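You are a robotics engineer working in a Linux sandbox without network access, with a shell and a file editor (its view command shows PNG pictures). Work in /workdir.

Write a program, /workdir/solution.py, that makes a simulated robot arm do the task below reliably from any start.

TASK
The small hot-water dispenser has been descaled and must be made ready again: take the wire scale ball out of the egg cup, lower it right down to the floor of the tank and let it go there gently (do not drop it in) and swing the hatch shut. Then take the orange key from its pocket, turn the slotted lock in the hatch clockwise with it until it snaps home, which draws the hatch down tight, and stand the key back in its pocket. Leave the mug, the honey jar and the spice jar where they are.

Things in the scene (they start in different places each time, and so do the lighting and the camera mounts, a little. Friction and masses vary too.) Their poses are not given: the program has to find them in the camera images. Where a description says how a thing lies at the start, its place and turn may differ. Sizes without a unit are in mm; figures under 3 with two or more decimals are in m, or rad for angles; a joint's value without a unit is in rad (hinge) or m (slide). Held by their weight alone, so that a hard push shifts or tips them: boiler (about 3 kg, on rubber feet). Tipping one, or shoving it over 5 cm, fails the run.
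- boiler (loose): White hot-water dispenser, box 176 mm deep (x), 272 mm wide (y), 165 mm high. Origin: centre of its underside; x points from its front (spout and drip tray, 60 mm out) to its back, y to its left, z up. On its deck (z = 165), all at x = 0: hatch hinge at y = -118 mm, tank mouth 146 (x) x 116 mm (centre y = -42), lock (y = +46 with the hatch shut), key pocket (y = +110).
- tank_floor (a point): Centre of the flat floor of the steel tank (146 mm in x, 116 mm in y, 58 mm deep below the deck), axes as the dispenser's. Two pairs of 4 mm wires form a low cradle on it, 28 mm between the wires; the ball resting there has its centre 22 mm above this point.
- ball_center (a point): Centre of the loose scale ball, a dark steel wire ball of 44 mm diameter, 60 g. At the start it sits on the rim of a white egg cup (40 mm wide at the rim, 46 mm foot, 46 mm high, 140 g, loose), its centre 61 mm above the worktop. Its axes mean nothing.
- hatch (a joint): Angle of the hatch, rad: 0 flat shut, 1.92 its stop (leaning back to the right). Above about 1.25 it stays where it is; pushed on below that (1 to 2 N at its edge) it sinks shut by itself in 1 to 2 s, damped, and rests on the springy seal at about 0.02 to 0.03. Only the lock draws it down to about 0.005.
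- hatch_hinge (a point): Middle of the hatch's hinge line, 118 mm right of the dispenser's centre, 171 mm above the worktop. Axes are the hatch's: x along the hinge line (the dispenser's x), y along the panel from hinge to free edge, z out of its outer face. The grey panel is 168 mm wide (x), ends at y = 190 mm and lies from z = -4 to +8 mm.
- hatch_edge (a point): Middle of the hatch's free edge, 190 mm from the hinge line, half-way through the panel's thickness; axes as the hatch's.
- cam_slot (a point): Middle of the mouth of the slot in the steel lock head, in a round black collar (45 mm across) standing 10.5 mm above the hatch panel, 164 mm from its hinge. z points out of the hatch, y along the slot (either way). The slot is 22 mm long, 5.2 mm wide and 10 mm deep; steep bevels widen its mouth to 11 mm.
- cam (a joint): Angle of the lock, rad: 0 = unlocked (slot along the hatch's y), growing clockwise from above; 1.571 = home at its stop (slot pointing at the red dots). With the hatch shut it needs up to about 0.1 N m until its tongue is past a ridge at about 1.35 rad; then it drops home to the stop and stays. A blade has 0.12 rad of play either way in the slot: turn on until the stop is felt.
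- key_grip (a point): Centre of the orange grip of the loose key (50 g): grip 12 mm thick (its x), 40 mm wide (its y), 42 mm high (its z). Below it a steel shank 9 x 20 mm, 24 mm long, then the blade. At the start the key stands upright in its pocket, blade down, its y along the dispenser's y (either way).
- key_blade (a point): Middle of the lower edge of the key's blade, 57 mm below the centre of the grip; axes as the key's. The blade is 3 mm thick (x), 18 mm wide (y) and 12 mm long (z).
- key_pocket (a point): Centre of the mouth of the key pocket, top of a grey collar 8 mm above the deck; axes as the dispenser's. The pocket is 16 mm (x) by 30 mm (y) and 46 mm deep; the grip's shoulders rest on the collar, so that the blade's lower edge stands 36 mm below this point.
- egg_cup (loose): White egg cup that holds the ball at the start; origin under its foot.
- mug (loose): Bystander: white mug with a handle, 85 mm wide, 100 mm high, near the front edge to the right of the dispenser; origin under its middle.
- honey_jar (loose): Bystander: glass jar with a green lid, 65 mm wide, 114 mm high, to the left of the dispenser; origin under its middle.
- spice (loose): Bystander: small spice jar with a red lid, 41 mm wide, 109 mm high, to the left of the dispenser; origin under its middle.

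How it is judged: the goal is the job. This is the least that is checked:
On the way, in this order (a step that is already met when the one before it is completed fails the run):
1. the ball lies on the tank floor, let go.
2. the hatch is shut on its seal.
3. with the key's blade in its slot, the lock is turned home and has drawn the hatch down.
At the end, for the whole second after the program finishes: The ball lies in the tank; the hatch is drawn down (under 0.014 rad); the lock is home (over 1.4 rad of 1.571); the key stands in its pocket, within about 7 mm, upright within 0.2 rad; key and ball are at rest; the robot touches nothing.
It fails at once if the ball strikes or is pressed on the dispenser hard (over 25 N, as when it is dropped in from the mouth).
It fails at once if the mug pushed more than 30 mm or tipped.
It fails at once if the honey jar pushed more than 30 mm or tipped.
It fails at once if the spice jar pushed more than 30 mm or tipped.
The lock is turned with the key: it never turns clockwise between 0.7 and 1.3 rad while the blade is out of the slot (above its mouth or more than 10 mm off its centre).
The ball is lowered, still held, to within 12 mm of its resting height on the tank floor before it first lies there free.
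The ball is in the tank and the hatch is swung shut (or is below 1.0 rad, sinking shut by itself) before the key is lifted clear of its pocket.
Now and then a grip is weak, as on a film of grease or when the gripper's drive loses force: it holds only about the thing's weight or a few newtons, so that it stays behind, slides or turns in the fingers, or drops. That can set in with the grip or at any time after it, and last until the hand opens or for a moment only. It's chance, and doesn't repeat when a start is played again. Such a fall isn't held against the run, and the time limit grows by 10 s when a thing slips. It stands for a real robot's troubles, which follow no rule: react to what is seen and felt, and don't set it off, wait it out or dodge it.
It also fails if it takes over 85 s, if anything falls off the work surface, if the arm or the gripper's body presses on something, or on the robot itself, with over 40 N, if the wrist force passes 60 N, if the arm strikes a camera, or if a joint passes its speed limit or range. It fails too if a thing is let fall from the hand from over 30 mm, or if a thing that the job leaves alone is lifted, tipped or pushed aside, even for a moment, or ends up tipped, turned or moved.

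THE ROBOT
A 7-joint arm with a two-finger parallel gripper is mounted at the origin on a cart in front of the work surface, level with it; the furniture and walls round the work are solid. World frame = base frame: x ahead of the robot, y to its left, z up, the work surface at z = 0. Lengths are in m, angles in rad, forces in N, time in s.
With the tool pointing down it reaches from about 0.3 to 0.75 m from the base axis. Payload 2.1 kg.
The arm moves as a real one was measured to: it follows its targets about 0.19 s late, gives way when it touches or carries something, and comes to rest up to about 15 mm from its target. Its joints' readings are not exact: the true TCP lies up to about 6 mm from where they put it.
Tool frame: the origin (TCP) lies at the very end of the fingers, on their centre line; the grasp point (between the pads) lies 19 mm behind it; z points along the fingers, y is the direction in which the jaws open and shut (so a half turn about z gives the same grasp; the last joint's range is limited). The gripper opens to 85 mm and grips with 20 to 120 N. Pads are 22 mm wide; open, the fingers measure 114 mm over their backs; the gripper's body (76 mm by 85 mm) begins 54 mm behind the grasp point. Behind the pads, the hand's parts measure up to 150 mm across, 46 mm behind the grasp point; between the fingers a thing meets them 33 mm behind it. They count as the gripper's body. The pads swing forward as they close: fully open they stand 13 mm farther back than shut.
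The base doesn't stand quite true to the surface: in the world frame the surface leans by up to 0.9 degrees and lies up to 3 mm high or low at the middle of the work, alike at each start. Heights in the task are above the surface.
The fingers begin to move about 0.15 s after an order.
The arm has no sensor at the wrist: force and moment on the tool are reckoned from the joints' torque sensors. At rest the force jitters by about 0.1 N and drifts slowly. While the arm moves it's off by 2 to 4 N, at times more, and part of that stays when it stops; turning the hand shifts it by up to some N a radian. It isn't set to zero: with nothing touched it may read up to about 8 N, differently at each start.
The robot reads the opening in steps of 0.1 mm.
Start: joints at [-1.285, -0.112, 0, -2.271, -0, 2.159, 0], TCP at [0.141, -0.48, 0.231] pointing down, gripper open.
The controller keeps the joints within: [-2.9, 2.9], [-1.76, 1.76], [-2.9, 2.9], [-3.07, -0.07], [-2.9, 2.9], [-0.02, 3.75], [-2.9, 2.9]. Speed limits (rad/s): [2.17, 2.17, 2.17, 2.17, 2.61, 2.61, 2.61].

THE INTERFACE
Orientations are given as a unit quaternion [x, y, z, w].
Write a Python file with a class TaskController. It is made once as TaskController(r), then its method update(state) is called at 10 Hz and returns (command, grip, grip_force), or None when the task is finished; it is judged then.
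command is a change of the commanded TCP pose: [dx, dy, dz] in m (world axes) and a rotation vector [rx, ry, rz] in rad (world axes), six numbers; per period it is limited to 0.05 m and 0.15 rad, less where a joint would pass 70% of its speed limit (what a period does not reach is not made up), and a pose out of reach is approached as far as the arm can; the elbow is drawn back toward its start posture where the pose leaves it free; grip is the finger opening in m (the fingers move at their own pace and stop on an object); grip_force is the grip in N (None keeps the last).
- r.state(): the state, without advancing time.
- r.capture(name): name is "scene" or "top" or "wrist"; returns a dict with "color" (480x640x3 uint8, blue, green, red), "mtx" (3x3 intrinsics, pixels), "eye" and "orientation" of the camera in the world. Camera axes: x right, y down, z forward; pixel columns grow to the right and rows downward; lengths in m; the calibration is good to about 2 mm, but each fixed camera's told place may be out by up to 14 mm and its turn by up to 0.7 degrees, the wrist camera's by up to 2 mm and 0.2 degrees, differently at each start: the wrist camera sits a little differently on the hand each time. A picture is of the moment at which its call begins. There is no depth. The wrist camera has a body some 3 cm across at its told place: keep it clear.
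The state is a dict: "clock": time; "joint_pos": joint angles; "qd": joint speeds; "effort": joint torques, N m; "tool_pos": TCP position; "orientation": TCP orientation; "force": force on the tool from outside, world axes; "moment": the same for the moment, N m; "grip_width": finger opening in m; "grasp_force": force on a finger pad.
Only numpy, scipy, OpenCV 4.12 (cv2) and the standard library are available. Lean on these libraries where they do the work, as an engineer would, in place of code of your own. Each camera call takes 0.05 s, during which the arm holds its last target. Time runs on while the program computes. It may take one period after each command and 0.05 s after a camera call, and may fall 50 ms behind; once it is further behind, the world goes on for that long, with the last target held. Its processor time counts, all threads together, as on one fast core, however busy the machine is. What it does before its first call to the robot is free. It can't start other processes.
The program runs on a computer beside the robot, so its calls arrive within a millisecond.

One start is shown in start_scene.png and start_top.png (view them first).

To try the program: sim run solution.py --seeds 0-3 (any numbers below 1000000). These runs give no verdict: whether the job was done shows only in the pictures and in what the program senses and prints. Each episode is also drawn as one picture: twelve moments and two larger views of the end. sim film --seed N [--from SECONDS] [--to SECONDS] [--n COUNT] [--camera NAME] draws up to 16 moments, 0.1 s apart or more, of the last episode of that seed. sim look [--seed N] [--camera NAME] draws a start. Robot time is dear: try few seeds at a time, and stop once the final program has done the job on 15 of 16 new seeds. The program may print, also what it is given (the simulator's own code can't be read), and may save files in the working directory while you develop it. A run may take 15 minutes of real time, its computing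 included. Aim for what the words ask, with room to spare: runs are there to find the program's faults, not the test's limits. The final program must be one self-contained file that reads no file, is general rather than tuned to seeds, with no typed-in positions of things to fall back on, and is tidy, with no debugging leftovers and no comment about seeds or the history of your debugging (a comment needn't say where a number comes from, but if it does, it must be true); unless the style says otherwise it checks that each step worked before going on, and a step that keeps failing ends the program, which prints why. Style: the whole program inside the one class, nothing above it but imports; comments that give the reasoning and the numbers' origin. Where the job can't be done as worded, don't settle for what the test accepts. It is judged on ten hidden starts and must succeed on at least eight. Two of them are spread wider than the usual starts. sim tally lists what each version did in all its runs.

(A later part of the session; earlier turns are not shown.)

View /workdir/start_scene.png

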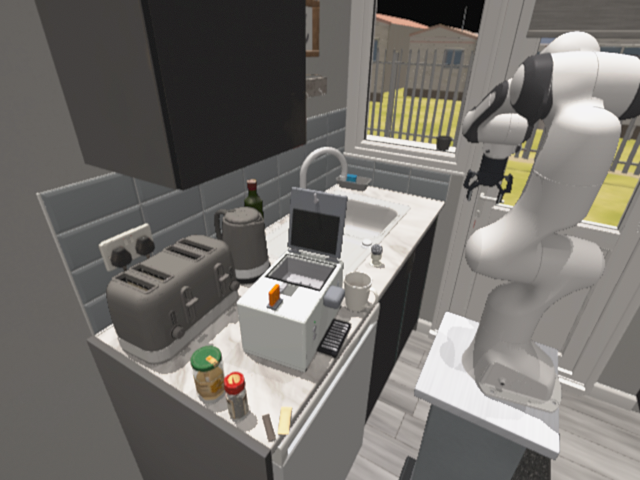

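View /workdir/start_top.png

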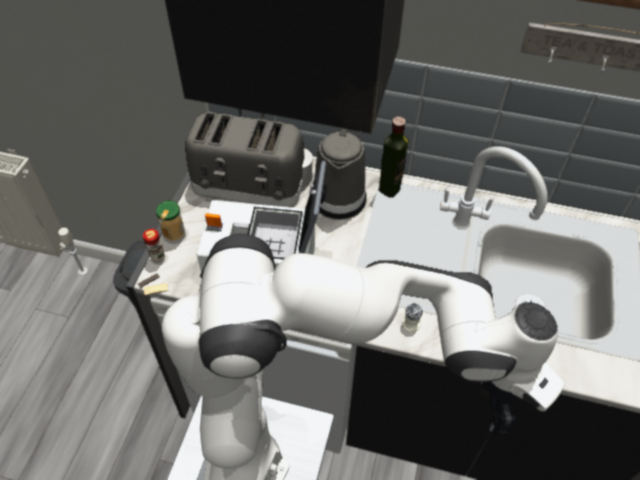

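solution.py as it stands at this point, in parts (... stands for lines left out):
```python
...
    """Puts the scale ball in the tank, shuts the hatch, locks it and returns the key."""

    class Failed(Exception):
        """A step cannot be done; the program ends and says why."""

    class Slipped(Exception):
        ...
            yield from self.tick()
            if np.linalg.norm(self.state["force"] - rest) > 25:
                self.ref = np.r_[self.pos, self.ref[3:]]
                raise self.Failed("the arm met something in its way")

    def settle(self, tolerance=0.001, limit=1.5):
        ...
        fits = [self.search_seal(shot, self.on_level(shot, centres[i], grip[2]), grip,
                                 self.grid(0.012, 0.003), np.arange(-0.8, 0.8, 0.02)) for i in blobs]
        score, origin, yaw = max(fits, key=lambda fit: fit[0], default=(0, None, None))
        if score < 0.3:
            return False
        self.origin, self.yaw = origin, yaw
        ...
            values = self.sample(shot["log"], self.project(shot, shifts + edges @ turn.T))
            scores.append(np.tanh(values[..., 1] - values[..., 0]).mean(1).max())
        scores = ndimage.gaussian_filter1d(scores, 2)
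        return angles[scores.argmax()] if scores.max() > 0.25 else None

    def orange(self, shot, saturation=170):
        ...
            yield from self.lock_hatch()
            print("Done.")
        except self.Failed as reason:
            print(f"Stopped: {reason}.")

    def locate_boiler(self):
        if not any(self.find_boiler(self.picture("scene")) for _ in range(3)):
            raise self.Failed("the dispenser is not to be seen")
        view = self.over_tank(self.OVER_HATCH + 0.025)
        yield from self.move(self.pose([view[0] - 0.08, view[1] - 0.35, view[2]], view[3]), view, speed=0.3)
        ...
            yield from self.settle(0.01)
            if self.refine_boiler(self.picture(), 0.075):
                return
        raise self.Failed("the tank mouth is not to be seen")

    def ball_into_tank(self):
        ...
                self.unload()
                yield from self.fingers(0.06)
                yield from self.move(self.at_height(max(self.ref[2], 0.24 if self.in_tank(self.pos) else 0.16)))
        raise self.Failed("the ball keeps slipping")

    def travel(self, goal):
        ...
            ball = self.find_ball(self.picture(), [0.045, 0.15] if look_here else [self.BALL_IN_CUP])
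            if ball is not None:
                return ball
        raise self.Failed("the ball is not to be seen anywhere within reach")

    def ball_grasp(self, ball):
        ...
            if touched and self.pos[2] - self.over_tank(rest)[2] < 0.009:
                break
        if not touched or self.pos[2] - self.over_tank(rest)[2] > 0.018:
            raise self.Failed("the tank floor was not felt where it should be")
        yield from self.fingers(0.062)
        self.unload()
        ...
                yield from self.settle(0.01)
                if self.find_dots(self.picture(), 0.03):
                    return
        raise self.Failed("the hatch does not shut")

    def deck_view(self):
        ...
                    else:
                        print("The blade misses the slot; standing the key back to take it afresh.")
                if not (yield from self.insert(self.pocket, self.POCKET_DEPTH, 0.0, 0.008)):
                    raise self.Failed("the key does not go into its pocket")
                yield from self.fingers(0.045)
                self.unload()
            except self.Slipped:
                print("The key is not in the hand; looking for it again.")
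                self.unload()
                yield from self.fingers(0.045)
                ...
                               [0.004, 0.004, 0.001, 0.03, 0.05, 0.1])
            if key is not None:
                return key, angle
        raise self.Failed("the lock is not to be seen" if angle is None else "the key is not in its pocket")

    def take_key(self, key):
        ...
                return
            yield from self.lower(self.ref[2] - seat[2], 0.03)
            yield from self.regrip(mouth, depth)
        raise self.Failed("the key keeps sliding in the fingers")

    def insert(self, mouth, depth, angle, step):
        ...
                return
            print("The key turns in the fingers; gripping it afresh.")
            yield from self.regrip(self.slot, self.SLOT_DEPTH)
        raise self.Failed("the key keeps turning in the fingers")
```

```bash
cd /workdir; cp solution.py old_c.py; cat > solution.py <<'E'
import itertools

import cv2
import numpy as np
from scipy import ndimage, optimize
from scipy.spatial.transform import Rotation


class TaskController:
    """Puts the scale ball in the tank, shuts the hatch, locks it and stands the key back.

    The job is a generator, run(), which update() advances by one control period. The scene
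    camera only tells roughly where the dispenser is. All fine work is measured with the wrist
    camera from close by, with the hand turned as it will be for that work, so that the errors
    of the joint readings and of the camera mount largely cancel. Heights are found by touch.

    A pose is [x, y, z, heading, lean about world x, lean about world y]. The heading is the
    direction of the tool's x axis; the wrist camera sits on the opposite side of the hand.
    """

    class Failed(Exception):
        """A step cannot be done; the program ends and says why."""

    class Slipped(Exception):
        """The thing that should be in, or under, the fingers is not there."""

    # From the task's description; points are in the dispenser's frame.
    BODY = np.array([0.088, 0.136, 0.165])       # half depth, half width, height
    TANK = np.array([0.0, -0.042, 0.107])        # centre of the floor
    TANK_HALF = (0.073, 0.058)
    HINGE = np.array([0.0, -0.118, 0.171])
    POCKET = np.array([0.0, 0.110, 0.173])
    POCKET_DEPTH = 0.036                         # of the blade's edge, with the key standing
    SLOT_DEPTH = 0.010
    BALL_R = 0.022
    BALL_IN_CUP = 0.061
    MUG_R, MUG_TOP = 0.0425, 0.100
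    GRIP_HALF = np.array([0.006, 0.020, 0.021])
    BLADE = np.array([0.0, 0.0, -0.057])         # from the centre of the key's grip

    # Measured in camera pictures.
    SEAL_HALF, SEAL_Z = (0.0775, 0.0625), 0.168  # centre line of the black seal round the tank
    DOTS = np.array([0.0, 0.046, 0.1825])        # between the red dots, hatch on its seal
    DOT_GAP = 0.062
    DRAW_DOWN = 0.0022                           # how far the dots sink when the lock is home
    BALL_SEEN_R = 0.0213                         # the dark core inside the wires
    GRIP_ROUNDING = 0.0043
    # Keep-out box (centre, half sizes) for the built-in wall cupboard, whose front is at
    # x = 0.62 and underside at z = 0.45. It is lengthened to the left for safety.
    CUPBOARD = (np.array([0.79, 0.30, 0.80]), np.array([0.17, 0.40, 0.35]))

    # Spheres (x, y, z, radius; tool frame) that roughly cover the gripper's body, the camera,
    # the flange, the lug on the last link and the wrist; then the fingers and knuckles.
    HAND = np.array([(0, 0, -0.115, 0.045), (-0.0825, 0, -0.143, 0.025), (0, 0, -0.2, 0.045),
                     (0.048, 0.048, -0.195, 0.022), (0, 0, -0.33, 0.048), (0, 0, -0.27, 0.048)])
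    FINGERS = np.array([(0, 0.04, -0.025, 0.012), (0, -0.04, -0.025, 0.012),
                        (0, 0.053, -0.07, 0.022), (0, -0.053, -0.07, 0.022)])

    BALL_BITE = 0.016    # TCP beyond the ball's centre: the finger ends stay above the cup's rim
    KEY_BITE = 0.015     # TCP beyond the grip's centre: 6 mm short of the pocket's collar
    OVER_HATCH = 0.40    # TCP height at which a held ball clears the upright hatch (0.361)
    QUARTER = np.pi / 2
    UP = np.array([0.0, 0.0, 1.0])

    def __init__(self, r):
        self.r = r
        self.job = None
        self.opening, self.grip_force = 0.085, 40.0
        self.min_width = None                  # a narrower grip means the held thing is gone
        self.trim = np.zeros(6)                # integral term of the servo
        self.servo_axes = np.ones(6)           # 0 for axes left compliant during contact
        self.origin, self.yaw = None, 0.0      # the dispenser's pose, as last seen
        self.mug = None
        self.ball_disturbed = False
        self.hatch_open = True
        self.locked = False
        self.held = None                       # the key's centre and attitude in the tool frame

    # ------------------------------------------------------------------ control loop

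    def update(self, state):
        self.state = state
        self.pos = np.array(state["tool_pos"])
        self.rot = Rotation.from_quat(state["orientation"])
        if self.job is None:
            heading = self.rot.apply([1, 0, 0])
            self.ref = self.pose(self.pos, np.arctan2(heading[1], heading[0]))
            self.past = [self.ref] * 4
            self.sent = (self.pos, self.rot)
            self.job = self.run()
        try:
            next(self.job)
        except StopIteration:
            return None
        return self.servo(), self.opening, self.grip_force

    def servo(self):
        """The command that makes the arm follow self.ref in spite of its joint friction.

        A PI loop compares the arm with the reference of 0.2 s before the last command, since
        that lag is normal. The integral pauses in fast motion, where it would wind up.
        """
        expected = 0.28 * self.past[-2] + 0.44 * self.past[-3] + 0.28 * self.past[-4]
        limit = np.array([0.02] * 3 + [0.07] * 3)  # a little over the arm's worst resting error
        error = np.clip(self.error_to(expected) * self.servo_axes, -limit / 3, limit / 3)
        travel = np.abs(self.ref - self.past[-4])
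        calm = 1 / (1 + (np.linalg.norm(travel[:3]) / 0.04) ** 2 + (travel[3] / 0.4) ** 2)
        axis_calm = 1 / (1 + np.r_[travel[:3] / 0.01, travel[[4, 5, 3]] / 0.05] ** 2)
        self.trim = np.clip(self.trim + 0.25 * calm * axis_calm * error, -limit, limit)
        offset = self.trim + 0.4 * error
        move = self.ref[:3] + offset[:3] - self.sent[0]
        turn = (Rotation.from_rotvec(offset[3:]) * self.attitude(self.ref) * self.sent[1].inv()).as_rotvec()
        # Stay inside the limits per period, so that self.sent remains the true commanded pose.
        move *= 0.048 / max(np.linalg.norm(move), 0.048)
        turn *= 0.145 / max(np.linalg.norm(turn), 0.145)
        self.sent = (self.sent[0] + move, Rotation.from_rotvec(turn) * self.sent[1])
        self.past = self.past[1:] + [self.ref]
        return np.r_[move, turn]

    # ------------------------------------------------------------------ the job

    def run(self):
        try:
            yield from self.locate_boiler()
            yield from self.ball_into_tank()
            yield from self.shut_hatch()
            yield from self.lock_hatch()
            print("Done: ball in the tank, hatch locked, key in its pocket.")
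        except self.Failed as reason:
            print(f"Stopped: {reason}.")

    def locate_boiler(self):
        """The scene camera can be 4 cm out, so the wrist camera checks from a safe height."""
        if not any(self.find_boiler(self.picture("scene"), saturation) for saturation in (140, 105, 75)):
            raise self.Failed("the dispenser is not to be seen")
        view = self.over_tank(self.OVER_HATCH + 0.02)
        yield from self.move(self.pose(view[:3] - [0.08, 0.35, 0], view[3]), view, speed=0.3)
        for _ in range(3):
            yield from self.settle(0.01)
            if self.refine_boiler(self.picture(), 0.075):
                return
        raise self.Failed("the tank mouth is not to be seen")

    # ------------------------------------------------------------------ step 1: the ball

    def ball_into_tank(self):
        for _ in range(4):
            ball = yield from self.search_ball()
            if self.in_tank(ball) and abs(self.in_boiler(ball)[0]) > 0.028:
                print("The ball fell into the tank and lies where no finger fits beside it; leaving it there.")
                return
            try:
                yield from self.pick_ball(ball)
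                if not self.in_tank(ball):
                    yield from self.travel(self.over_tank(0.225))
                    yield from self.settle(0.004)
                    self.refine_boiler(self.picture(), 0.012)
                yield from self.set_ball_down()
                return
            except self.Slipped:
                print("The ball is not firmly in the hand; looking for it again.")
                self.ball_disturbed = True
                yield from self.fingers(0.058)
                self.unload()
                rise = (0.22 if self.in_tank(self.pos) else 0.13) - self.ref[2]
                yield from self.move(self.drawn_back(self.ref, max(rise, 0.0)))
        raise self.Failed("the ball keeps slipping")

    def search_ball(self):
        """Looks to the right of the dispenser; after a slip first under the hand, then all round."""
        # Offsets from the dispenser, and a lean that lets the camera see in under the open hatch.
        views = [((-0.06, -0.41, 0.33), 0.25), ((-0.06, -0.58, 0.33), 0.0)]
        levels = [self.BALL_IN_CUP]
        if self.ball_disturbed:
            views = [None, ((0, -0.04, self.OVER_HATCH), 0.0), *views, ((-0.02, 0.22, self.OVER_HATCH), 0.0)]
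            if self.in_boiler(self.pos)[1] < -0.15:
                views[1], views[2] = views[2], views[1]
            levels = [0.045, 0.15]  # about worktop height, and about tank or deck height
        for view in views:
            if view is not None:
                yield from self.travel(self.pose(self.origin + view[0], -self.QUARTER, (view[1], 0.0)))
            for _ in range(2):
                yield from self.settle(0.01)
                shot = self.picture()
                ball = self.find_ball(shot, levels)
                if ball is not None and 0.3 < np.linalg.norm(ball[:2]) < 0.75:
                    self.find_mug(shot, ball)
                    return ball
        raise self.Failed("the ball is not to be seen anywhere within reach")

    def ball_grasp(self, ball):
        """Jaws along the nearest side of the dispenser, or along the tank's long way."""
        x, y, _ = np.abs(self.in_boiler(ball))
        front_or_back = x > self.BODY[0] and y < self.BODY[1]
        return self.clear_pose(ball, self.yaw - (0 if front_or_back else self.QUARTER), self.BALL_BITE)

    def pick_ball(self, ball):
        self.opening = 0.058 if self.in_tank(ball) else 0.07
        yield from self.travel(self.drawn_back(self.ball_grasp(ball), 0.075))
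        for _ in range(5):  # until two looks agree: a ball that fell may still be rolling
            yield from self.settle(0.004)
            before, ball = ball, self.find_ball(self.picture(), [ball[2]], ball)
            if ball is None:
                raise self.Slipped
            grasp = self.ball_grasp(ball)
            if np.linalg.norm(ball - before) < 0.01:
                break
            yield from self.move(self.drawn_back(grasp, 0.075))
        yield from self.move(self.drawn_back(grasp, 0.04), grasp, speed=0.07)
        yield from self.settle(0.0015)
        yield from self.fingers(0.0, 40.0)
        self.min_width, width = 0.034, self.state["grip_width"]
        yield from self.move(self.at_height(self.ref[2] + 0.025), speed=0.05)
        yield from self.settle(0.008)
        # A ball that has slid to the ends of the pads lets the fingers close a little further.
        if self.grip_weak() or self.state["grip_width"] < width - 0.0008:
            yield from self.lower(0.03)
            raise self.Slipped

    def over_tank(self, z):
        """Pose with a held ball at height z over the cradle, the camera away from the hatch."""
        return self.clear_pose(self.on_boiler([0, self.TANK[1], z]), self.yaw - self.QUARTER, self.BALL_BITE)

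    def set_ball_down(self):
        """Lets go only when the floor is felt to carry the ball."""
        rest = self.TANK[2] + self.BALL_R
        yield from self.move(self.over_tank(rest + 0.018), speed=0.08)
        yield from self.settle(0.002)
        for _ in range(2):  # a touch that comes early has to be felt twice
            touched = yield from self.lower(0.036)
            early = self.pos[2] - self.over_tank(rest)[2]
            if touched and early < 0.009:
                break
        if not touched or early > 0.02:
            raise self.Failed("the tank floor was not felt where it should be")
        yield from self.fingers(0.062)
        self.unload()
        yield from self.move(self.over_tank(0.2), speed=0.12)

    # ------------------------------------------------------------------ step 2: the hatch

    def shut_hatch(self):
        """The fingers push the hatch along its arc to below 1.25 rad; it then sinks by itself.

        It counts as shut when the red dots are seen at their height over the deck.
        """
        def behind(angle, radius=0.168):  # 4 cm toward the front, away from the cupboard
            point = self.HINGE + [-0.04, radius * np.cos(angle), radius * np.sin(angle)]
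            return self.clear_pose(self.on_boiler(point), self.yaw - self.QUARTER)

        self.hatch_open = False  # from now on it is not to be avoided
        for last in (1.1, 0.95, 0.8):
            self.opening = 0.02
            yield from self.travel(behind(2.25, 0.185))
            yield from self.move(*[behind(angle) for angle in (1.9, 1.5, last)], speed=0.09)
            self.opening = 0.045
            # The half turn leaves the last joint room for the lock's clockwise quarter turn.
            yield from self.move(self.clear_pose(self.on_boiler([-0.04, 0.09, 0.30]), self.yaw + self.QUARTER))
            for _ in range(4):
                yield from self.settle(0.01)
                if self.find_dots(self.picture(), 0.03):
                    return
        raise self.Failed("the hatch does not shut")

    # ------------------------------------------------------------------ step 3: the lock

    def lock_hatch(self):
        """Works until one picture shows both the lock home and the key standing in its pocket."""
        for tries_left in range(4, -1, -1):
            key, angle = yield from self.inspect()
            if self.locked and self.key_stands(key):
                return
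            if not tries_left:
                break
            try:
                yield from self.take_key(key)
                if not self.locked and (yield from self.insert(self.slot, self.SLOT_DEPTH, angle, 0.003)):
                    yield from self.turn_lock()
                    yield from self.draw_key(self.slot, self.SLOT_DEPTH)
                if not (yield from self.insert(self.pocket, self.POCKET_DEPTH, 0.0, 0.008)):
                    raise self.Failed("the key does not go into its pocket")
            except self.Slipped:
                print("The key is not in the hand; looking for it again.")
            yield from self.fingers(0.045)
            self.unload()
        raise self.Failed("the key does not stand in its pocket" if self.locked else "the lock does not go home")

    def inspect(self):
        """Looks at lock and key from just above the key; returns the key's pose and the lock's angle."""
        view = self.drawn_back(self.key_pose(self.key_home(), self.yaw + self.QUARTER), 0.055)
        yield from self.move(self.at_height(max(self.ref[2], view[2])), view, speed=0.1)
        for _ in range(3):
            yield from self.settle(0.003, 1.0)
            shot = self.picture()
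            angle = self.lock_angle(shot) if self.find_dots(shot, 0.015) else None
            if angle is None:
                continue
            self.locked = angle > 1.45  # well past the ridge at 1.35
            self.find_dots(shot, 0.015)  # again: the dots' height over the deck depends on the lock
            key = self.fit_key(shot, self.key_home(), Rotation.from_euler("z", self.yaw),
                               [0.004, 0.004, 0.001, 0.03, 0.05, 0.1])
            if key is not None:
                return key, angle
        raise self.Failed("the lock is not to be seen" if angle is None else "the key is not standing in its pocket")

    def key_stands(self, key):
        return np.linalg.norm(key[0] - self.key_home()) < 0.006 and key[1].apply(self.UP)[2] > np.cos(0.15)

    def key_lean(self):
        """Leans the hand toward the robot if the wrist (5 cm radius, 23 cm up) would meet the cupboard.

        The play of the key in pocket and slot allows 0.1 rad.
        """
        front = self.CUPBOARD[0][0] - self.CUPBOARD[1][0]
        return np.array([0.0, -np.clip((max(self.pocket()[0], self.slot()[0]) + 0.058 - front) / 0.23, 0, 0.1)])

    def key_pose(self, centre, heading):
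        return self.drawn_back(self.pose(centre, heading, self.key_lean()), -self.KEY_BITE)

    def take_key(self, key):
        centre = np.r_[key[0][:2], self.key_home()[2]]
        yield from self.move(self.key_pose(centre, self.yaw + self.QUARTER), speed=0.07)
        yield from self.settle(0.0012)
        yield from self.grip_key(self.pocket, self.POCKET_DEPTH)
        yield from self.draw_key(self.pocket, self.POCKET_DEPTH)

    def grip_key(self, mouth, depth):
        """Grips the flat faces and measures how the key sits in the hand while its height is known."""
        yield from self.fingers(0.0, 70.0)
        self.min_width = 0.009
        yield from self.tick()
        height = mouth()[2] - depth - self.BLADE[2]
        upright = Rotation.align_vectors([self.rot.apply([0, 1, 0]), self.UP], [(1, 0, 0), self.UP], [np.inf, 1])[0]
        key = self.fit_key(self.picture(), np.r_[self.pos[:2], height], upright,
                           [0.003, 0.003, 0.0004, 0.002, 0.002, 0.002])
        self.held = self.in_hand(key or (self.pos - self.rot.apply([0, 0, self.KEY_BITE]), upright))

    def regrip(self, mouth, depth):
        """A fresh grip on a key that stands in pocket or slot; the narrow opening keeps it from toppling."""
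        yield from self.fingers(max(0.026, self.state["grip_width"] + 0.008))
        self.unload()
        tip = self.pose(mouth() - depth * self.UP, self.ref[3], self.key_lean())
        yield from self.move(self.drawn_back(tip, -self.BLADE[2] - self.KEY_BITE), speed=0.05)
        yield from self.settle(0.0015, 1.0)
        yield from self.grip_key(mouth, depth)

    def in_hand(self, key):
        return self.rot.inv().apply(key[0] - self.pos), self.rot.inv() * key[1]

    def key_loose(self, shot):
        """Whether the grip is weak or the key has moved in it; if it has, self.held is renewed."""
        centre, turn = self.pos + self.rot.apply(self.held[0]), self.rot * self.held[1]
        # A turn between the pads shows only faintly, so a plain slide is tried first.
        key = self.fit_key(shot, centre, turn, [0.0005, 0.001, 0.01, 0.01, 0.002, 0.002], 0.7)
        key = key or self.fit_key(shot, centre, turn, [0.0005, 0.01, 0.02, 0.4, 0.002, 0.002])
        moved = key is None or np.linalg.norm(key[0] + key[1].apply(self.BLADE) - self.blade()) > 0.0035
        if moved and key is not None:
            self.held = self.in_hand(key)
        loose = moved or self.grip_weak()
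        if loose:
            print("The key is loose or has moved in the fingers.")
        return loose

    def blade(self):
        return self.pos + self.rot.apply(self.held[0] + self.held[1].apply(self.BLADE))

    def blade_pose(self, point, heading):
        """Pose that puts the blade's edge at a point; the hand makes up for a key that is held askew."""
        pose = self.pose(point, heading, self.key_lean())
        pose[4:] += self.attitude(pose).apply(np.cross(self.held[1].apply(self.UP), -self.UP))[:2]
        pose[:3] -= self.attitude(pose).apply(self.held[0] + self.held[1].apply(self.BLADE))
        return pose

    def carry_height(self):
        """TCP height with the blade just clear of the lock, which keeps the hand under the cupboard."""
        return self.blade_pose(self.slot() + 0.007 * self.UP, self.ref[3])[2]

    def draw_key(self, mouth, depth):
        """Lifts the key out; one that slides on the way is stood back and gripped afresh."""
        for _ in range(3):
            self.unload()
            seat = self.ref[2]
            yield from self.move(self.at_height(self.carry_height()), speed=0.06)
            yield from self.settle(0.004, 1.0)
            if not self.key_loose(self.picture()):
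                return
            yield from self.lower(self.ref[2] - seat + 0.008)
            yield from self.regrip(mouth, depth)
        raise self.Failed("the key keeps sliding in the fingers")

    def insert(self, mouth, depth, angle, step):
        """Puts the blade into slot or pocket; returns whether it went all the way down.

        Across the opening there are bevels or much play, so misses are searched along it, in
        steps a little smaller than the key's play (4 mm in the slot, 10 mm in the pocket).
        """
        def seated():  # the springy hatch alone gives 2 to 3 mm under a blade that has missed
            gap = mouth() - self.blade()
            return gap[2] > depth - 0.004 and np.linalg.norm(gap[:2]) < 3 * step

        heading = self.yaw + self.QUARTER - angle
        along = np.array([np.cos(heading), np.sin(heading), 0])
        yield from self.move(self.at_height(self.carry_height(), self.blade_pose(mouth(), heading)), speed=0.1)
        yield from self.settle(0.003, 1.0)
        shot = self.picture()
        self.find_dots(shot, 0.01)
        loose = self.key_loose(shot)
        for count in (0, 1, -1, 2, -2):
            if not seated():
                aim = self.blade_pose(mouth() + count * step * along + 0.004 * self.UP, heading)
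                yield from self.move(aim, speed=0.06)
                yield from self.settle(step / 4)
                yield from self.lower(depth + 0.02)
                loose |= self.key_loose(self.picture())
            if seated():
                if loose and mouth == self.slot:
                    yield from self.regrip(mouth, depth)
                return True
            print("The blade has landed on the rim.")
            if count == 0 and along @ (self.blade() - mouth()) > 0:
                along = -along
            self.unload()
            yield from self.move(self.at_height(self.blade_pose(mouth() + 0.006 * self.UP, heading)[2]))
            yield from self.settle(0.004, 1.0)
        return False

    def turn_lock(self):
        """Turns clockwise, pressing lightly and yielding sideways, until the stop is felt.

        Play and give put the stop about 0.25 rad past the quarter turn; 0.45 is the most that
        is tried. The stop shows as a rise of the last joint's torque over its running level,
        well above the 0.1 N m that the lock itself needs. inspect() checks the result by sight.
        """
        for _ in range(3):
            if self.servo_axes.all():
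                yield from self.lower(0.012)
            self.servo_axes = np.array([0, 0, 0, 1, 1, 0.0])
            torques, pried = [], False
            while self.ref[3] > self.yaw - 0.45 and not pried:
                self.ref = self.ref - [0, 0, 0, 0.025 if self.ref[3] < self.yaw else 0.06, 0, 0]
                yield from self.tick()
                torques.append(self.state["effort"][6])
                pried = self.state["grip_width"] > 0.015  # the 12 mm grip is levering the jaws open
                if self.ref[3] < self.yaw - 0.15 and torques[-1] > np.median(torques[-12:]) + 0.25:
                    break
            if self.ref[3] < self.yaw - 0.07:  # ease back into the play, so that the blade comes out freely
                yield from self.move(self.pose(self.ref[:3], self.yaw - 0.07, self.ref[4:]))
                yield from self.tick(3)
            self.locked = not pried
            if pried or self.key_loose(self.picture()):
                yield from self.regrip(self.slot, self.SLOT_DEPTH)
            if self.locked:
                return
        raise self.Failed("the key keeps turning in the fingers")

    # ------------------------------------------------------------------ places on the dispenser

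    def on_boiler(self, point):
        return self.origin + Rotation.from_euler("z", self.yaw).apply(point)

    def in_boiler(self, point):
        return Rotation.from_euler("z", -self.yaw).apply(point - self.origin)

    def in_tank(self, point):
        return bool(np.all(np.abs(self.in_boiler(point) - self.TANK)[:2] < self.TANK_HALF))

    def dots(self):
        return self.on_boiler(self.DOTS - self.locked * self.DRAW_DOWN * self.UP)

    def slot(self):
        return self.dots() + 0.010 * self.UP

    def pocket(self):
        return self.on_boiler(self.POCKET)

    def key_home(self):
        return self.pocket() + self.GRIP_HALF * self.UP

    # ------------------------------------------------------------------ poses and clearance

    @staticmethod
    def pose(position, heading, lean=(0.0, 0.0)):
        return np.r_[position, heading, lean]

    @staticmethod
    def attitude(pose):
        return Rotation.from_rotvec([pose[4], pose[5], 0]) * Rotation.from_euler("xz", [np.pi, pose[3]])

    def error_to(self, pose):
        return np.r_[pose[:3] - self.pos, (self.attitude(pose) * self.rot.inv()).as_rotvec()]

    def at_height(self, z, pose=None):
        pose = self.ref if pose is None else pose
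        return np.r_[pose[:2], z, pose[3:]]

    def drawn_back(self, pose, distance):
        return np.r_[pose[:3] - self.attitude(pose).apply([0, 0, distance]), pose[3:]]

    def clearances(self, pose):
        """Gaps between the spheres of hand and forearm and the cupboard, dispenser, hatch and mug."""
        spheres = self.HAND if self.in_tank(pose[:3]) else np.vstack([self.FINGERS, self.HAND])
        centres = pose[:3] + self.attitude(pose).apply(spheres[:, :3])
        # The forearm joins the wrist 88 mm nearer the base and bulges out to the left there.
        outward = np.r_[centres[-1, :2], 0] / np.linalg.norm(centres[-1, :2])
        bulge = centres[-1] - 0.088 * outward + 0.08 * np.cross(self.UP, outward)
        centres = np.vstack([centres, bulge, bulge - 0.05 * outward + 0.05 * self.UP])
        radii = np.r_[spheres[:, 3], 0.055, 0.055]
        local = self.in_boiler(centres)
        boxes = [(centres - self.CUPBOARD[0], self.CUPBOARD[1]), (local, self.BODY)]
        if self.hatch_open:
            on_hatch = Rotation.from_euler("x", -1.92).apply(local - self.HINGE)
            boxes.append((on_hatch - (0, 0.095, 0.007), (0.084, 0.095, 0.011)))  # panel with lock collar
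        if self.mug is not None:  # a cylinder is a box in (radius, height)
            boxes.append((np.c_[np.linalg.norm(centres[:, :2] - self.mug, axis=1), centres[:, 2]],
                          (self.MUG_R, self.MUG_TOP)))
        gaps = []
        for points, half in boxes:
            beyond = np.abs(points) - half
            gaps.append(np.linalg.norm(np.maximum(beyond, 0), axis=1) + np.minimum(beyond.max(1), 0) - radii)
        return np.concatenate(gaps)

    def clear_pose(self, point, heading, bite=0.0):
        """Pose with the TCP a bite beyond a point, leaning no more than it must for 18 mm of clearance.

        Down on the worktop the hand may also turn, since a ball can be gripped any way round.
        """
        low = point[2] < self.MUG_TOP

        def adjusted(change):
            return self.drawn_back(self.pose(point, heading + low * change[0], change[1:]), -bite)

        def cost(change):
            return np.r_[change, 60 * np.maximum(0.018 - self.clearances(adjusted(change)), 0)]

        # Under the open hatch an upright hand is deep inside it, so the search starts leaning away.
        start = (0.0, 0.6 if low and self.in_boiler(point)[1] < -self.BODY[1] else 0.0, 0.0)
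        return adjusted(np.clip(optimize.least_squares(cost, start, max_nfev=15, ftol=1e-3).x, -0.8, 0.8))

    # ------------------------------------------------------------------ motion

    def tick(self, count=1):
        """Lets control periods pass, watching that the held thing is still there."""
        for _ in range(count):
            yield
            if self.min_width is not None and self.state["grip_width"] < self.min_width:
                self.min_width = None
                raise self.Slipped

    def grip_weak(self):
        return self.state["grasp_force"] < 0.3 * self.grip_force

    def move(self, *poses, speed=0.25):
        """Moves the reference through poses, in smooth legs that overlap to round the corners."""
        start, legs, clock, span = self.ref, [], 0.0, 0.0
        for step in np.diff([start, *poses], axis=0):
            length, angle = np.linalg.norm(step[:3]), np.linalg.norm(step[3:])
            # The root keeps acceleration near 1 m/s^2; a mean 0.9 rad/s peaks under the turn limit.
            before, span = span, max(length / speed, 2.2 * np.sqrt(length), angle / 0.9, 0.2)
            clock -= 0.3 * min(before, span)
            legs.append((clock, span, step))
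            clock += span
        rest = np.array(self.state["force"])
        for t in np.arange(0.1, clock + 0.1, 0.1):
            self.ref = start + sum(step * (1 - np.cos(np.pi * np.clip((t - begin) / span, 0, 1))) / 2
                                   for begin, span, step in legs)
            yield from self.tick()
            if np.linalg.norm(self.state["force"] - rest) > 25:  # well short of the 40 N limit
                self.ref = np.r_[self.pos, self.past[-3][3:]]
                yield from self.tick(3)
                raise self.Failed("the arm met something in its way")

    def travel(self, goal):
        """Moves to a pose, coming out from under the open hatch and passing over it where needed."""
        def way_up(pose):
            x, y, z = self.in_boiler(pose[:3])
            heights = [self.OVER_HATCH]
            if -0.33 < y < -self.BODY[1] and z < 0.3:
                y, heights = -0.33, [max(z, 0.18), self.OVER_HATCH]
            return [self.clear_pose(self.on_boiler([x, y, height]), pose[3]) for height in heights]

        if np.linalg.norm(goal[:2] - self.ref[:2]) < 0.04:
            via = []
        elif max(self.in_boiler(pose[:3])[1] for pose in (self.ref, goal)) < -0.19:
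            via = way_up(self.ref)[:-1] + way_up(goal)[:-1]
        else:
            via = way_up(self.ref) + way_up(goal)[::-1]
        yield from self.move(*via, goal)

    def settle(self, tolerance, seconds=1.5):
        """Gives the servo time to bring the arm within a tolerance of the reference."""
        good = 0
        for count in range(round(seconds * 10)):
            yield from self.tick()
            error = self.error_to(self.ref) * self.servo_axes
            near = np.linalg.norm(error[:3]) < tolerance and np.linalg.norm(error[3:]) < 10 * tolerance
            good = good + 1 if near else 0
            if good >= 2 and count >= 3:
                break

    def lower(self, distance):
        """Goes down until something carries the hand, and stays there pressing about 4 N.

        At this pace the force reading wanders by some 2 N, so 4 N counts only if the arm
        stalls as well. Returns whether anything was touched.
        """
        self.servo_axes = np.array([1, 1, 0, 1, 1, 1.0])
        rest, bottom = self.state["force"][2], self.ref[2] - distance
        while self.past[0][2] > bottom:
            step = 0.0025 if self.ref[2] - bottom > 0.028 else 0.0015
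            self.ref = self.at_height(max(bottom, self.ref[2] - step))
            before = self.pos[2]
            yield from self.tick()
            push = self.state["force"][2] - rest
            if push > 7 or (push > 4 and before - self.pos[2] < 0.6 * step):
                self.ref = self.past[-3]  # take back what the arm has yet to carry out
                yield from self.tick(2)
                return True
        return False

    def unload(self):
        """Ends a contact: stops pressing and servos all axes again."""
        if not self.servo_axes.all():
            self.ref = np.r_[self.pos, self.ref[3:]]
            self.past = [self.ref] * 4
            self.servo_axes = np.ones(6)

    def fingers(self, opening, force=None):
        """Orders an opening and waits until the fingers have stopped."""
        self.min_width = None
        self.opening, self.grip_force = opening, force or self.grip_force
        yield from self.tick(3)
        for _ in range(12):
            before = self.state["grip_width"]
            yield from self.tick()
            if abs(self.state["grip_width"] - before) < 0.0003:
                break

    # ------------------------------------------------------------------ camera geometry

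    def picture(self, name="wrist"):
        """A capture with its log brightness, in which contrasts are alike in light and shadow."""
        shot = dict(self.r.capture(name))
        shot["axes"] = Rotation.from_quat(shot["orientation"]).as_matrix()
        shot["log"] = np.log(cv2.cvtColor(shot["color"], cv2.COLOR_BGR2GRAY).astype(np.float32) + 8)
        return shot

    @staticmethod
    def project(shot, points):
        image = (points - shot["eye"]) @ shot["axes"] @ shot["mtx"].T
        return image[..., :2] / image[..., 2:]

    @staticmethod
    def rays(shot, pixels):
        pixels = np.asarray(pixels, float)
        ones = np.ones(pixels.shape[:-1] + (1,))
        rays = np.concatenate([pixels, ones], -1) @ np.linalg.inv(shot["mtx"]).T @ shot["axes"].T
        return rays / np.linalg.norm(rays, axis=-1, keepdims=True)

    def on_level(self, shot, pixels, z):
        rays = self.rays(shot, pixels)
        return shot["eye"] + rays * (z - shot["eye"][2]) / rays[..., 2:]

    @staticmethod
    def sample(image, pixels):
        return ndimage.map_coordinates(image, [pixels[..., 1], pixels[..., 0]], order=1, mode="nearest")

    @staticmethod
    def disc(size):
        return cv2.getStructuringElement(cv2.MORPH_ELLIPSE, (int(size) | 1,) * 2)

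    @staticmethod
    def grid(half, step):
        ticks = np.arange(-half, half + step / 2, step)
        return np.array([(x, y, 0.0) for x in ticks for y in ticks])

    @staticmethod
    def circle(count):
        angles = np.linspace(0, 2 * np.pi, count, endpoint=False)
        return np.c_[np.cos(angles), np.sin(angles), np.zeros(count)]

    @staticmethod
    def orange(shot, saturation):
        return cv2.inRange(cv2.cvtColor(shot["color"], cv2.COLOR_BGR2HSV), (7, int(saturation), 60), (24, 255, 255))

    # ------------------------------------------------------------------ seeing the dispenser

    def seal_outline(self, count):
        """Points on the four sides of the seal and their outward normals."""
        a, b = self.SEAL_HALF
        along = np.linspace(-0.9, 0.9, count)
        points = [(a * t, b * s, 0) for s in (1, -1) for t in along]
        points += [(a * s, b * t, 0) for s in (1, -1) for t in along]
        normals = np.repeat([(0, 1.0, 0), (0, -1, 0), (1, 0, 0), (-1, 0, 0)], count, 0)
        return np.array(points) + [0, self.TANK[1], self.SEAL_Z], normals

    @staticmethod
    def seal_ridges(shot, centre):
        """Picture of the dark lines no wider than the seal (5 mm), and that width in pixels."""
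        width = 0.005 * shot["mtx"][0, 0] / np.linalg.norm(centre - shot["eye"])
        kernel = np.ones((int(1.6 * width + 2) | 1,) * 2, np.uint8)
        return cv2.morphologyEx(shot["log"], cv2.MORPH_BLACKHAT, kernel), width

    def search_seal(self, shot, anchor, anchor_local, shifts, yaws):
        """Best (score from 0 to 1, origin, yaw) for the seal, turned and shifted about a known point."""
        ridges, width = self.seal_ridges(shot, anchor)
        ridges = cv2.GaussianBlur(np.minimum(ridges / 0.6, 1), (0, 0), 0.45 * width)
        outline = self.seal_outline(10)[0] - anchor_local
        best = (-1.0, None, None)
        for yaw in yaws:
            turn = Rotation.from_euler("z", yaw)
            scores = self.sample(ridges, self.project(shot, anchor + shifts[:, None] + turn.apply(outline))).mean(1)
            if scores.max() > best[0]:
                best = (scores.max(), anchor + shifts[scores.argmax()] - turn.apply(anchor_local), yaw)
        return best

    def find_boiler(self, shot, saturation):
        """Rough pose: the orange blob that has the seal beside it is the key."""
        grip = self.POCKET + self.GRIP_HALF * self.UP
        _, _, stats, centres = cv2.connectedComponentsWithStats(self.orange(shot, saturation))
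        places = [self.on_level(shot, centres[i], grip[2]) for i in 1 + np.argsort(-stats[1:, 4]) if stats[i, 4] > 30]
        places = [place for place in places if np.linalg.norm(place[:2]) < 0.85][:4]
        fits = [self.search_seal(shot, place, grip, self.grid(0.015, 0.003), np.arange(-0.8, 0.8, 0.02))
                for place in places]
        score, origin, yaw = max(fits, key=lambda fit: fit[0], default=(0, None, None))
        if score < 0.3:
            return False
        self.origin, self.yaw = origin, yaw
        return True

    def refine_boiler(self, shot, doubt):
        """Fits position, height and yaw to the centre line of the seal in a wrist picture."""
        local = np.array([0, self.TANK[1], self.SEAL_Z])
        centre = self.on_boiler(local)
        _, origin, yaw = self.search_seal(shot, centre, local, self.grid(doubt, 0.003),
                                          self.yaw + np.arange(-0.09, 0.1, 0.03))
        ridges, _ = self.seal_ridges(shot, centre)
        outline, normals = self.seal_outline(25)
        across = np.linspace(-0.007, 0.007, 29)[:, None]
        fit = np.r_[origin, yaw]
        for _ in range(2):
            turn = Rotation.from_euler("z", fit[3])
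            pixels = self.project(shot, fit[:3] + turn.apply(outline)[:, None] + across * turn.apply(normals)[:, None])
            darkness = self.sample(ridges, pixels)
            seen = darkness.max(1) > 0.3
            if seen.sum() < 40:
                return False
            weight = np.maximum(darkness - 0.6 * darkness.max(1, keepdims=True), 0)[seen, :, None]
            found = (pixels[seen] * weight).sum(1) / weight.sum(1)

            def misfit_mm(v):
                points = self.on_level(shot, found, v[2] + self.SEAL_Z) - v[:3]
                points = Rotation.from_euler("z", -v[3]).apply(points)
                return ((points - outline[seen]) * normals[seen]).sum(1) * 1000

            result = optimize.least_squares(misfit_mm, fit, loss="cauchy", f_scale=0.5, x_scale=[1, 1, 1, 10])
            fit = result.x
        if (np.abs(result.fun) < 1).sum() < 40 or abs(fit[2]) > 0.02:
            return False
        self.origin, self.yaw = fit[:3], fit[3]
        return True

    # ------------------------------------------------------------------ seeing ball and mug

    def find_ball(self, shot, levels, near=None):
        """Centre of the ball, a round dark patch crossed by bright wires, at about one of some heights."""
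        best, best_roundness = None, 0.55
        for level in levels:
            radius = self.BALL_R * shot["mtx"][0, 0] / (shot["eye"][2] - level)
            core = cv2.GaussianBlur(shot["log"], (0, 0), 0.7)
            core = cv2.morphologyEx(core, cv2.MORPH_OPEN, self.disc(radius / 4 + 1))  # wipes out the wires
            wires = (np.exp(shot["log"]) > 1.08 * np.exp(core) + 8).astype(np.float32)
            small, texture = (cv2.resize(image, None, fx=0.25, fy=0.25, interpolation=cv2.INTER_AREA)
                              for image in (core, wires))
            dark = cv2.GaussianBlur(small, (0, 0), radius / 3) - cv2.GaussianBlur(small, (0, 0), radius / 7)
            # Darkness is capped so that the black fingers do not outrank the ball.
            likely = np.clip(dark, 0, 0.15) * cv2.GaussianBlur(texture, (0, 0), radius / 7)
            rows, columns = np.nonzero((likely == ndimage.maximum_filter(likely, 7)) & (likely > 0.003))
            guesses = self.on_level(shot, np.c_[columns, rows] * 4 + 1.5, level)[np.argsort(-likely[rows, columns])]
            if near is not None:
                guesses = guesses[np.linalg.norm(guesses - near, axis=1) < 0.06]
            for guess in guesses[:6]:
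                centre, roundness = self.fit_ball(shot, core, guess)
                face = centre + self.grid(0.013, 0.001) @ shot["axes"].T
                wiry = self.sample(wires, self.project(shot, face)).mean()
                rest = self.ball_rest(shot, centre)
                if rest is not None and wiry > 0.12 and roundness > best_roundness:
                    best, best_roundness = rest, roundness
        return best

    def fit_ball(self, shot, core, centre):
        """Fits a sphere to the dark-to-light edge; returns its centre and the share of outline that fits."""
        for spread in (0.4, 0.15):
            axis = (centre - shot["eye"]) / np.linalg.norm(centre - shot["eye"])
            spokes = Rotation.align_vectors([axis], [-self.UP])[0].apply(self.circle(48))
            radii = self.BALL_SEEN_R * np.linspace(1 - spread, 1 + spread, 41)
            pixels = self.project(shot, centre + spokes[:, None] * radii[:, None])
            pitch = np.linalg.norm(pixels[:, 1] - pixels[:, 0], axis=1, keepdims=True)
            slope = np.gradient(self.sample(core, pixels), axis=1) / pitch
            seen = slope.max(1) > 0.03
            if seen.sum() < 20:
                return centre, 0.0
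            edge = self.rays(shot, pixels[np.arange(len(spokes)), slope.argmax(1)][seen])

            def misfit_mm(c):
                return (np.linalg.norm(np.cross(edge, c - shot["eye"]), axis=1) - self.BALL_SEEN_R) * 1000

            result = optimize.least_squares(misfit_mm, centre, loss="cauchy", f_scale=4 * spread, max_nfev=15)
            centre = result.x
        return centre, (np.abs(result.fun) < 2).sum() / len(spokes)

    def ball_rest(self, shot, centre):
        """Moves a fitted centre along its ray to the height at which a ball can rest there, if any.

        The range from the ball's apparent size is good only to about a tenth.
        """
        if self.in_tank(centre):
            levels = [self.origin[2] + self.TANK[2] + self.BALL_R]
        elif np.all(np.abs(self.in_boiler(centre))[:2] < self.BODY[:2]):
            levels = [self.origin[2] + self.BODY[2] + self.BALL_R]
        else:
            levels = [self.BALL_IN_CUP, self.BALL_R] if self.ball_disturbed else [self.BALL_IN_CUP]
        level = min(levels, key=lambda z: abs(z - centre[2]))
        if abs(centre[2] - level) > 0.01 + 0.12 * (shot["eye"][2] - level):
            return None
        return self.on_level(shot, self.project(shot, centre), level)

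    def find_mug(self, shot, ball):
        """Notes where the mug is, if the thin bright ring of its rim is seen near the ball."""
        ring = cv2.morphologyEx(shot["log"], cv2.MORPH_TOPHAT, self.disc(11))
        ring = cv2.GaussianBlur(np.minimum(ring / 0.15, 1), (0, 0), 1.5)
        ring[[0, -1]] = ring[:, [0, -1]] = 0  # what lies outside the picture scores nothing
        centres = np.r_[ball[:2], self.MUG_TOP] + self.grid(0.16, 0.003)
        rims = centres[:, None] + (self.MUG_R - 0.002) * self.circle(32)
        scores = self.sample(ring, self.project(shot, rims)).mean(1)
        if scores.max() > 0.45:
            self.mug = centres[scores.argmax(), :2]

    # ------------------------------------------------------------------ seeing lock and key

    def find_dots(self, shot, doubt):
        """Renews the dispenser's pose from the two red dots (6 mm); their spacing gives the range."""
        blue, green, red = cv2.split(shot["color"].astype(np.float32))
        mask = (red - np.maximum(green, blue) > 0.28 * (red + 10)) & (green - blue < 0.15 * red)
        _, _, stats, centres = cv2.connectedComponentsWithStats(mask.astype(np.uint8))
        expected = self.dots()
        area = np.pi * (0.003 * shot["mtx"][0, 0] / np.linalg.norm(expected - shot["eye"])) ** 2
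        for pair in itertools.permutations(centres[(stats[:, 4] > 0.4 * area) & (stats[:, 4] < 2.2 * area)], 2):
            a, b = self.on_level(shot, pair, expected[2])
            middle = shot["eye"] + ((a + b) / 2 - shot["eye"]) * self.DOT_GAP / np.linalg.norm(a - b)
            yaw = np.arctan2(a[1] - b[1], a[0] - b[0])
            if np.all(np.abs(middle - expected) < (doubt, doubt, 0.012)) and abs(yaw - self.yaw) < 0.1:
                self.yaw = yaw
                self.origin = self.origin + middle - self.dots()
                return True
        return False

    def lock_angle(self, shot):
        """The lock's angle, from pairs of (dark, bright) points across the edges of slot and steel head."""
        steps = list(itertools.product((1, -1), np.linspace(-1, 1, 13)))
        pairs = np.array([((s * 0.0016, 0.008 * t, -0.003), (s * 0.004, 0.008 * t, -0.003)) for s, t in steps]
                         + [((s * 0.0142, 0.010 * t, 0), (s * 0.012, 0.010 * t, 0)) for s, t in steps]
                         + [((0.009 * t, s * 0.0162, 0), (0.009 * t, s * 0.014, 0)) for s, t in steps])
        centres = self.slot() + self.grid(0.0015, 0.0005)[:, None, None]
        angles = np.arange(-0.5, 2.0, 0.02)
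        scores = []
        for angle in angles:
            turn = Rotation.from_euler("z", self.yaw - angle).as_matrix()
            values = self.sample(shot["log"], self.project(shot, centres + pairs @ turn.T))
            scores.append(np.tanh(values[..., 1] - values[..., 0]).mean(1).max())
        scores = ndimage.gaussian_filter1d(scores, 2)
        return angles[scores.argmax()] if scores.max() > 0.15 else None

    def fit_key(self, shot, centre, turn, doubt, share=0.55):
        """Fits the grip, a rounded box, to the orange outline; returns (centre, attitude) or None.

        doubt tells how far the guess may be out along and about the key's own axes; share is
        how much of the outline has to fit.
        """
        corners = np.array(list(itertools.product((1, -1), repeat=3)))
        bulge = np.array([d for d in itertools.product((0, 1, 2), repeat=3) if max(d) == 2], float)
        bulge *= self.GRIP_ROUNDING / np.linalg.norm(bulge, axis=1, keepdims=True)
        body = (corners[:, None] * (self.GRIP_HALF - self.GRIP_ROUNDING + bulge)).reshape(-1, 3)

        def placed(v):
            v = v[:6] * doubt
            return centre + turn.apply(v[:3]), turn * Rotation.from_rotvec(v[3:])

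        def outline(v):
            position, attitude = placed(v)
            return cv2.convexHull(self.project(shot, position + attitude.apply(body)).astype(np.float32))

        # Glare washes colours out, so the threshold that parts the grip from the honey behind it
        # is set from the grip's own saturation.
        guess = outline(np.zeros(6))
        inside = cv2.fillConvexPoly(np.zeros(shot["log"].shape, np.uint8), guess.astype(np.int32), 255)
        saturations = cv2.cvtColor(shot["color"], cv2.COLOR_BGR2HSV)[(inside & self.orange(shot, 80)) > 0, 1]
        if len(saturations) < 100:
            return None
        mask = cv2.morphologyEx(self.orange(shot, 0.62 * np.percentile(saturations, 65)), cv2.MORPH_OPEN, self.disc(5))
        pixel = tuple(self.project(shot, centre))
        blobs = [blob for blob in cv2.findContours(mask, cv2.RETR_EXTERNAL, cv2.CHAIN_APPROX_NONE)[0]
                 if cv2.contourArea(blob) > 0.3 * cv2.contourArea(guess)]
        if not blobs:
            return None
        edge = max(blobs, key=lambda blob: cv2.pointPolygonTest(blob, pixel, True))[::3, 0].astype(float).tolist()

        def misfit(v):  # v[6] varies how far the mask's edge lies inside the true one (about 0.8 pixel)
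            hull = outline(v)
            gaps = np.array([cv2.pointPolygonTest(hull, point, True) for point in edge]) - 0.8 - 0.3 * v[6]
            return np.r_[np.sign(gaps) * np.sqrt(np.log1p(gaps ** 2)), 2 * v]  # Cauchy loss on the gaps only

        result = optimize.least_squares(misfit, np.zeros(7), lambda v: optimize.approx_fprime(v, misfit, 0.01),
                                        max_nfev=30, ftol=1e-3)
        return placed(result.x) if np.mean(np.abs(result.fun[:-7]) < 1.1) > share else None
E
cat > instr.py <<'E'
def src():
    s=open('/workdir/solution.py').read()
    for a,b in [("best, best_roundness = rest, roundness\n","best, best_roundness = rest, roundness; self.ball_raw=(centre,round(float(roundness),2),round(float(wiry),2))\n"),
      ("        return placed(result.x) if","        self.key_raw=(result.x,np.mean(np.abs(result.fun[:-7]) < 1.1),outline(result.x))\n        return placed(result.x) if"),
      ("        if scores.max() > 0.45","        self.mug_raw=(scores.max(),centres[scores.argmax()])\n        if scores.max() > 0.45"),
      ("        if score < 0.3","        self.b_raw=sorted(round(float(f[0]),2) for f in fits)\n        if score < 0.3"),
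      ("        return angles[scores.argmax()]","        self.a_raw=(round(float(scores.max()),2),round(float(scores[abs(angles-angles[scores.argmax()])>.5].max()),2))\n        return angles[scores.argmax()]")]:
        if a not in s: print('#missing',repr(a))
        s=s.replace(a,b)
    return s
if __name__=='__main__':print(src())
else: exec(src())
E
sed -i 's/(cat solution.py;/(python3 instr.py;/' go.sh
cat >> hook.py <<'E'
    def find_mug(s,*a):
        super().find_mug(*a); s._say('mug',s.mug_raw)
E
cat > t5.py <<'E'
from u import *
import sys
from instr import TaskController as T
for f in sorted(glob.glob('d/%s_*'%sys.argv[1])):
    log,pics,ev=pickle.load(open(f,'rb'));t=T(None);t.find_boiler(shot(pics[0]),140);print(f,t.b_raw,end=' ');first=1;ks=[]
    for p in pics[1:]:
        s=shot(p);t.origin=p['origin'];t.yaw=p['yaw']
        if 'ball' in p:
            t.ball_raw=None;b=t.find_ball(s,*p['ball'][0]);print('ball',t.ball_raw and t.ball_raw[1:],end=' ')
            if first and b is not None:t.find_mug(s,b);print('mug %.2f'%t.mug_raw[0],t.mug_raw[1][:2].round(3),end=' ');first=0
        if 'lock' in p:t.find_dots(s,.015);print('ang %.2f'%t.lock_angle(s),t.a_raw,end=' ')
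        if 'key' in p:
            k=t.fit_key(s,*p['key'][0]);ks.append('%.2f/%s'%(t.key_raw[1],'%.1f'%(np.linalg.norm(k[0]-p['key'][1][0])*1e3) if k and p['key'][1] else k and (t.in_boiler(k[0])*1e3).round(1)))
    print('\n     ',*ks)
E
python3 t5.py [bc]
cat > t6.py <<'E'
from u import *
from solution import TaskController as T
rng=np.random.default_rng(0);res=[]
while len(res)<150:
    t=T(None);t.origin=np.r_[rng.uniform(.47,.57),rng.uniform(.11,.22),0];t.yaw=rng.uniform(-.3,.3);t.mug=np.array([rng.uniform(.385,.42),rng.uniform(-.07,-.02)])
    b=np.r_[rng.uniform(.39,.51),rng.uniform(-.25,-.09),.061]
    if t.in_boiler(b)[1]>-.195 or np.linalg.norm(b[:2]-t.mug)<.095:continue
    t.state={'force':np.zeros(3)};t.ref=t.over_tank(.42);g=t.ball_grasp(b);m=[];n=0
    def job():
        yield from t.travel(t.pose(t.origin+(-.06,-.41,.33),-np.pi/2,(.25,0)))
        yield from t.travel(t.drawn_back(g,.075));yield from t.move(g);yield from t.move(t.at_height(g[2]+.025));yield from t.travel(t.over_tank(.225));yield from t.move(t.over_tank(.129))
    for _ in job():c=t.clearances(t.ref);m.append((c.min(),c.argmin(),len(c),t.ref[2]))
    res.append((min(m),t.in_boiler(b)[:2].round(3),round(t.yaw,2),(g[3:]-[t.yaw-np.pi/2,0,0]).round(2),len(m)))
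res.sort(key=lambda r:r[0])
for r in res[:12]+res[20::20]:print(np.array(r[0]),*r[1:])
E
python3 t6.py
```

```text
d/b_01568.pkl [0.22, 0.42] ball (0.73, 0.35) mug 0.68 [ 0.289 -0.236] ball (0.81, 0.35) ang 0.24 (0.78, 0.3) ang 1.56 (0.76, 0.29) 
      0.99/0.1 0.90/0.1 0.91/0.1 0.84/0.2 0.91/0.2 0.90/0.1 0.90/0.5 0.88/0.1 0.92/0.3 0.82/0.4
d/b_03273.pkl [0.24, 0.49] ball (0.79, 0.35) mug 0.84 [ 0.271 -0.382] ball (0.81, 0.34) ang 0.28 (0.66, 0.27) ang 1.56 (0.66, 0.27) 
      0.95/0.1 0.96/0.1 0.96/0.1 0.91/0.2 0.93/0.3 1.00/0.1 1.00/0.1 0.98/0.2 1.00/0.2 1.00/0.2
d/b_12512.pkl [0.45] ball (0.88, 0.22) mug 0.67 [ 0.293 -0.252] ball (0.96, 0.31) ang 0.24 (0.6, 0.27) ang 1.56 (0.61, 0.24) 
      1.00/0.1 0.84/0.1 0.87/0.2 0.88/0.2 0.87/0.2 0.91/0.4 0.89/0.2 0.88/0.1 0.88/0.1 1.00/0.1
d/b_40747.pkl [0.46] ball (0.88, 0.29) mug 0.85 [ 0.274 -0.388] ball (0.92, 0.41) ang 0.30 (0.63, 0.26) ang 1.58 (0.66, 0.26) 
      0.97/0.6 0.86/0.1 0.87/0.1 0.88/0.1 0.88/0.2 0.85/0.2 0.80/0.2 0.87/0.2 0.87/0.1 0.85/0.3 0.85/0.2 0.88/0.6
d/c_02139.pkl [0.17, 0.49] ball (0.75, 0.35) mug 0.78 [ 0.314 -0.227] ball (0.9, 0.37) ang 0.28 (0.73, 0.31) ang 1.56 (0.72, 0.3) 
      0.99/0.0 0.90/0.1 0.94/0.2 0.90/0.0 0.92/0.1 0.90/0.4 0.76/1.9 0.93/0.1 0.93/0.2 0.93/0.0 0.93/0.1 0.96/0.1
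d/c_04662.pkl [0.15, 0.5] ball (0.81, 0.43) mug 0.75 [ 0.305 -0.214] ball (0.94, 0.44) ball (0.85, 0.49) ang 0.18 (0.77, 0.3) ang 1.56 (0.73, 0.28) 
      0.93/0.1 0.78/0.0 0.84/0.0 0.89/0.0 0.89/0.0 0.92/0.1 0.89/0.4 0.86/0.0 0.87/0.0 0.96/0.1
d/c_07429.pkl [0.38] ball (0.92, 0.4) mug 0.87 [ 0.252 -0.468] ball (0.94, 0.4) ang 0.18 (0.67, 0.27) ang 1.56 (0.65, 0.26) 
      0.97/0.2 0.84/0.1 0.84/0.2 0.86/0.1 0.87/0.1 0.93/0.3 0.93/0.1 0.85/0.2 0.84/0.1 0.97/0.0
d/c_08318.pkl [0.42] ball (0.69, 0.21) mug 0.56 [ 0.338 -0.257] ball (0.85, 0.41) ang 0.22 (0.55, 0.21) ang 0.22 (0.55, 0.21) ang 0.22 (0.56, 0.21) 
      0.89/[  0.5 109.3 193.8] 0.87/[  0.7 109.4 193.9] 0.86/[  0.5 109.4 193.7]
d/c_14876.pkl [0.11, 0.49] ball (0.96, 0.31) mug 0.81 [ 0.233 -0.448] ball (1.0, 0.31) ang 0.20 (0.73, 0.29) ang 1.56 (0.68, 0.28) 
      1.00/0.1 0.90/0.0 0.92/0.1 0.89/0.1 0.90/0.2 0.87/0.1 0.86/0.2 0.92/0.2 0.92/0.1 1.00/0.1
d/c_18210.pkl [0.2, 0.53] ball (0.92, 0.33) mug 0.74 [ 0.285 -0.219] ball (0.92, 0.31) ang 0.26 (0.81, 0.32) ang 1.56 (0.79, 0.31) 
      1.00/0.1 0.90/0.0 0.90/0.1 0.80/0.1 0.87/0.1 0.93/0.2 0.88/0.5 0.90/0.1 0.90/0.2 1.00/0.2
d/c_20004.pkl [0.5] ball (0.9, 0.24) mug 0.63 [ 0.329 -0.209] ball (0.94, 0.29) ang 0.22 (0.58, 0.23) ang 1.56 (0.56, 0.21) 
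      0.87/0.5 0.93/0.1 0.92/0.3 0.95/0.2 0.96/0.4 0.96/0.3 0.96/0.1 0.96/0.3 0.95/0.2 0.94/0.3
d/c_27045.pkl [0.24, 0.51] ball (0.88, 0.37) mug 0.73 [ 0.276 -0.32 ] ball (0.94, 0.43) ang 0.28 (0.71, 0.29) ang 1.52 (0.69, 0.3) 
      1.00/0.1 0.89/0.1 0.89/0.0 0.89/0.0 0.91/0.3 0.89/0.2 0.91/0.1 0.90/0.1 0.90/0.1 0.92/0.3 0.91/0.2 0.97/0.0
[-0.0077  3.     48.      0.4   ] [-0.139 -0.344] 0.21 [0. 0. 0.] 80
[-0.007  3.    48.     0.4  ] [-0.196 -0.337] 0.25 [0. 0. 0.] 81
[-0.0064  3.     48.      0.4   ] [-0.259 -0.367] 0.25 [0. 0. 0.] 83
[-0.0059  3.     48.      0.4   ] [-0.166 -0.334] -0.01 [0. 0. 0.] 80
[-0.005  3.    48.     0.4  ] [-0.12  -0.301] 0.16 [ 0.   -0.   -0.01] 84
[-0.0047  3.     48.      0.4   ] [-0.196 -0.414] 0.18 [0. 0. 0.] 83
[-0.0047  3.     48.      0.4   ] [-0.052 -0.297] -0.08 [ 0.    0.28 -0.04] 85
[-0.004  3.    48.     0.4  ] [-0.145 -0.339] 0.19 [0. 0. 0.] 80
[-0.0038  3.     48.      0.4   ] [-0.161 -0.382] 0.21 [0. 0. 0.] 82
[-0.0027  3.     48.      0.4   ] [-0.065 -0.323] -0.2 [-0.    0.   -0.02] 85
[-0.0027  3.     48.      0.4   ] [-0.053 -0.409] -0.01 [0. 0. 0.] 81
[-0.0022  3.     48.      0.4   ] [-0.125 -0.299] 0.12 [0. 0. 0.] 84
[ 0.0014  3.     48.      0.4   ] [-0.074 -0.292] -0.25 [0. 0. 0.] 86
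[ 0.007  34.     48.      0.0891] [-0.019 -0.311] -0.19 [ 0.    0.2  -0.03] 84
[ 0.0118 34.     48.      0.0747] [-0.041 -0.361] -0.04 [ 0.    0.06 -0.04] 79
[ 0.0148 34.     48.      0.0747] [-0.012 -0.351] -0.07 [ 0.    0.09 -0.05] 79
[ 0.0179 35.     48.      0.045 ] [-0.021 -0.378] 0.06 [ 0.    0.04 -0.03] 80
[ 0.018  8.    32.     0.113] [-0.157 -0.309] 0.15 [0. 0. 0.] 85
[ 0.018  8.    32.     0.113] [-0.194 -0.338] 0.29 [0. 0. 0.] 81
```

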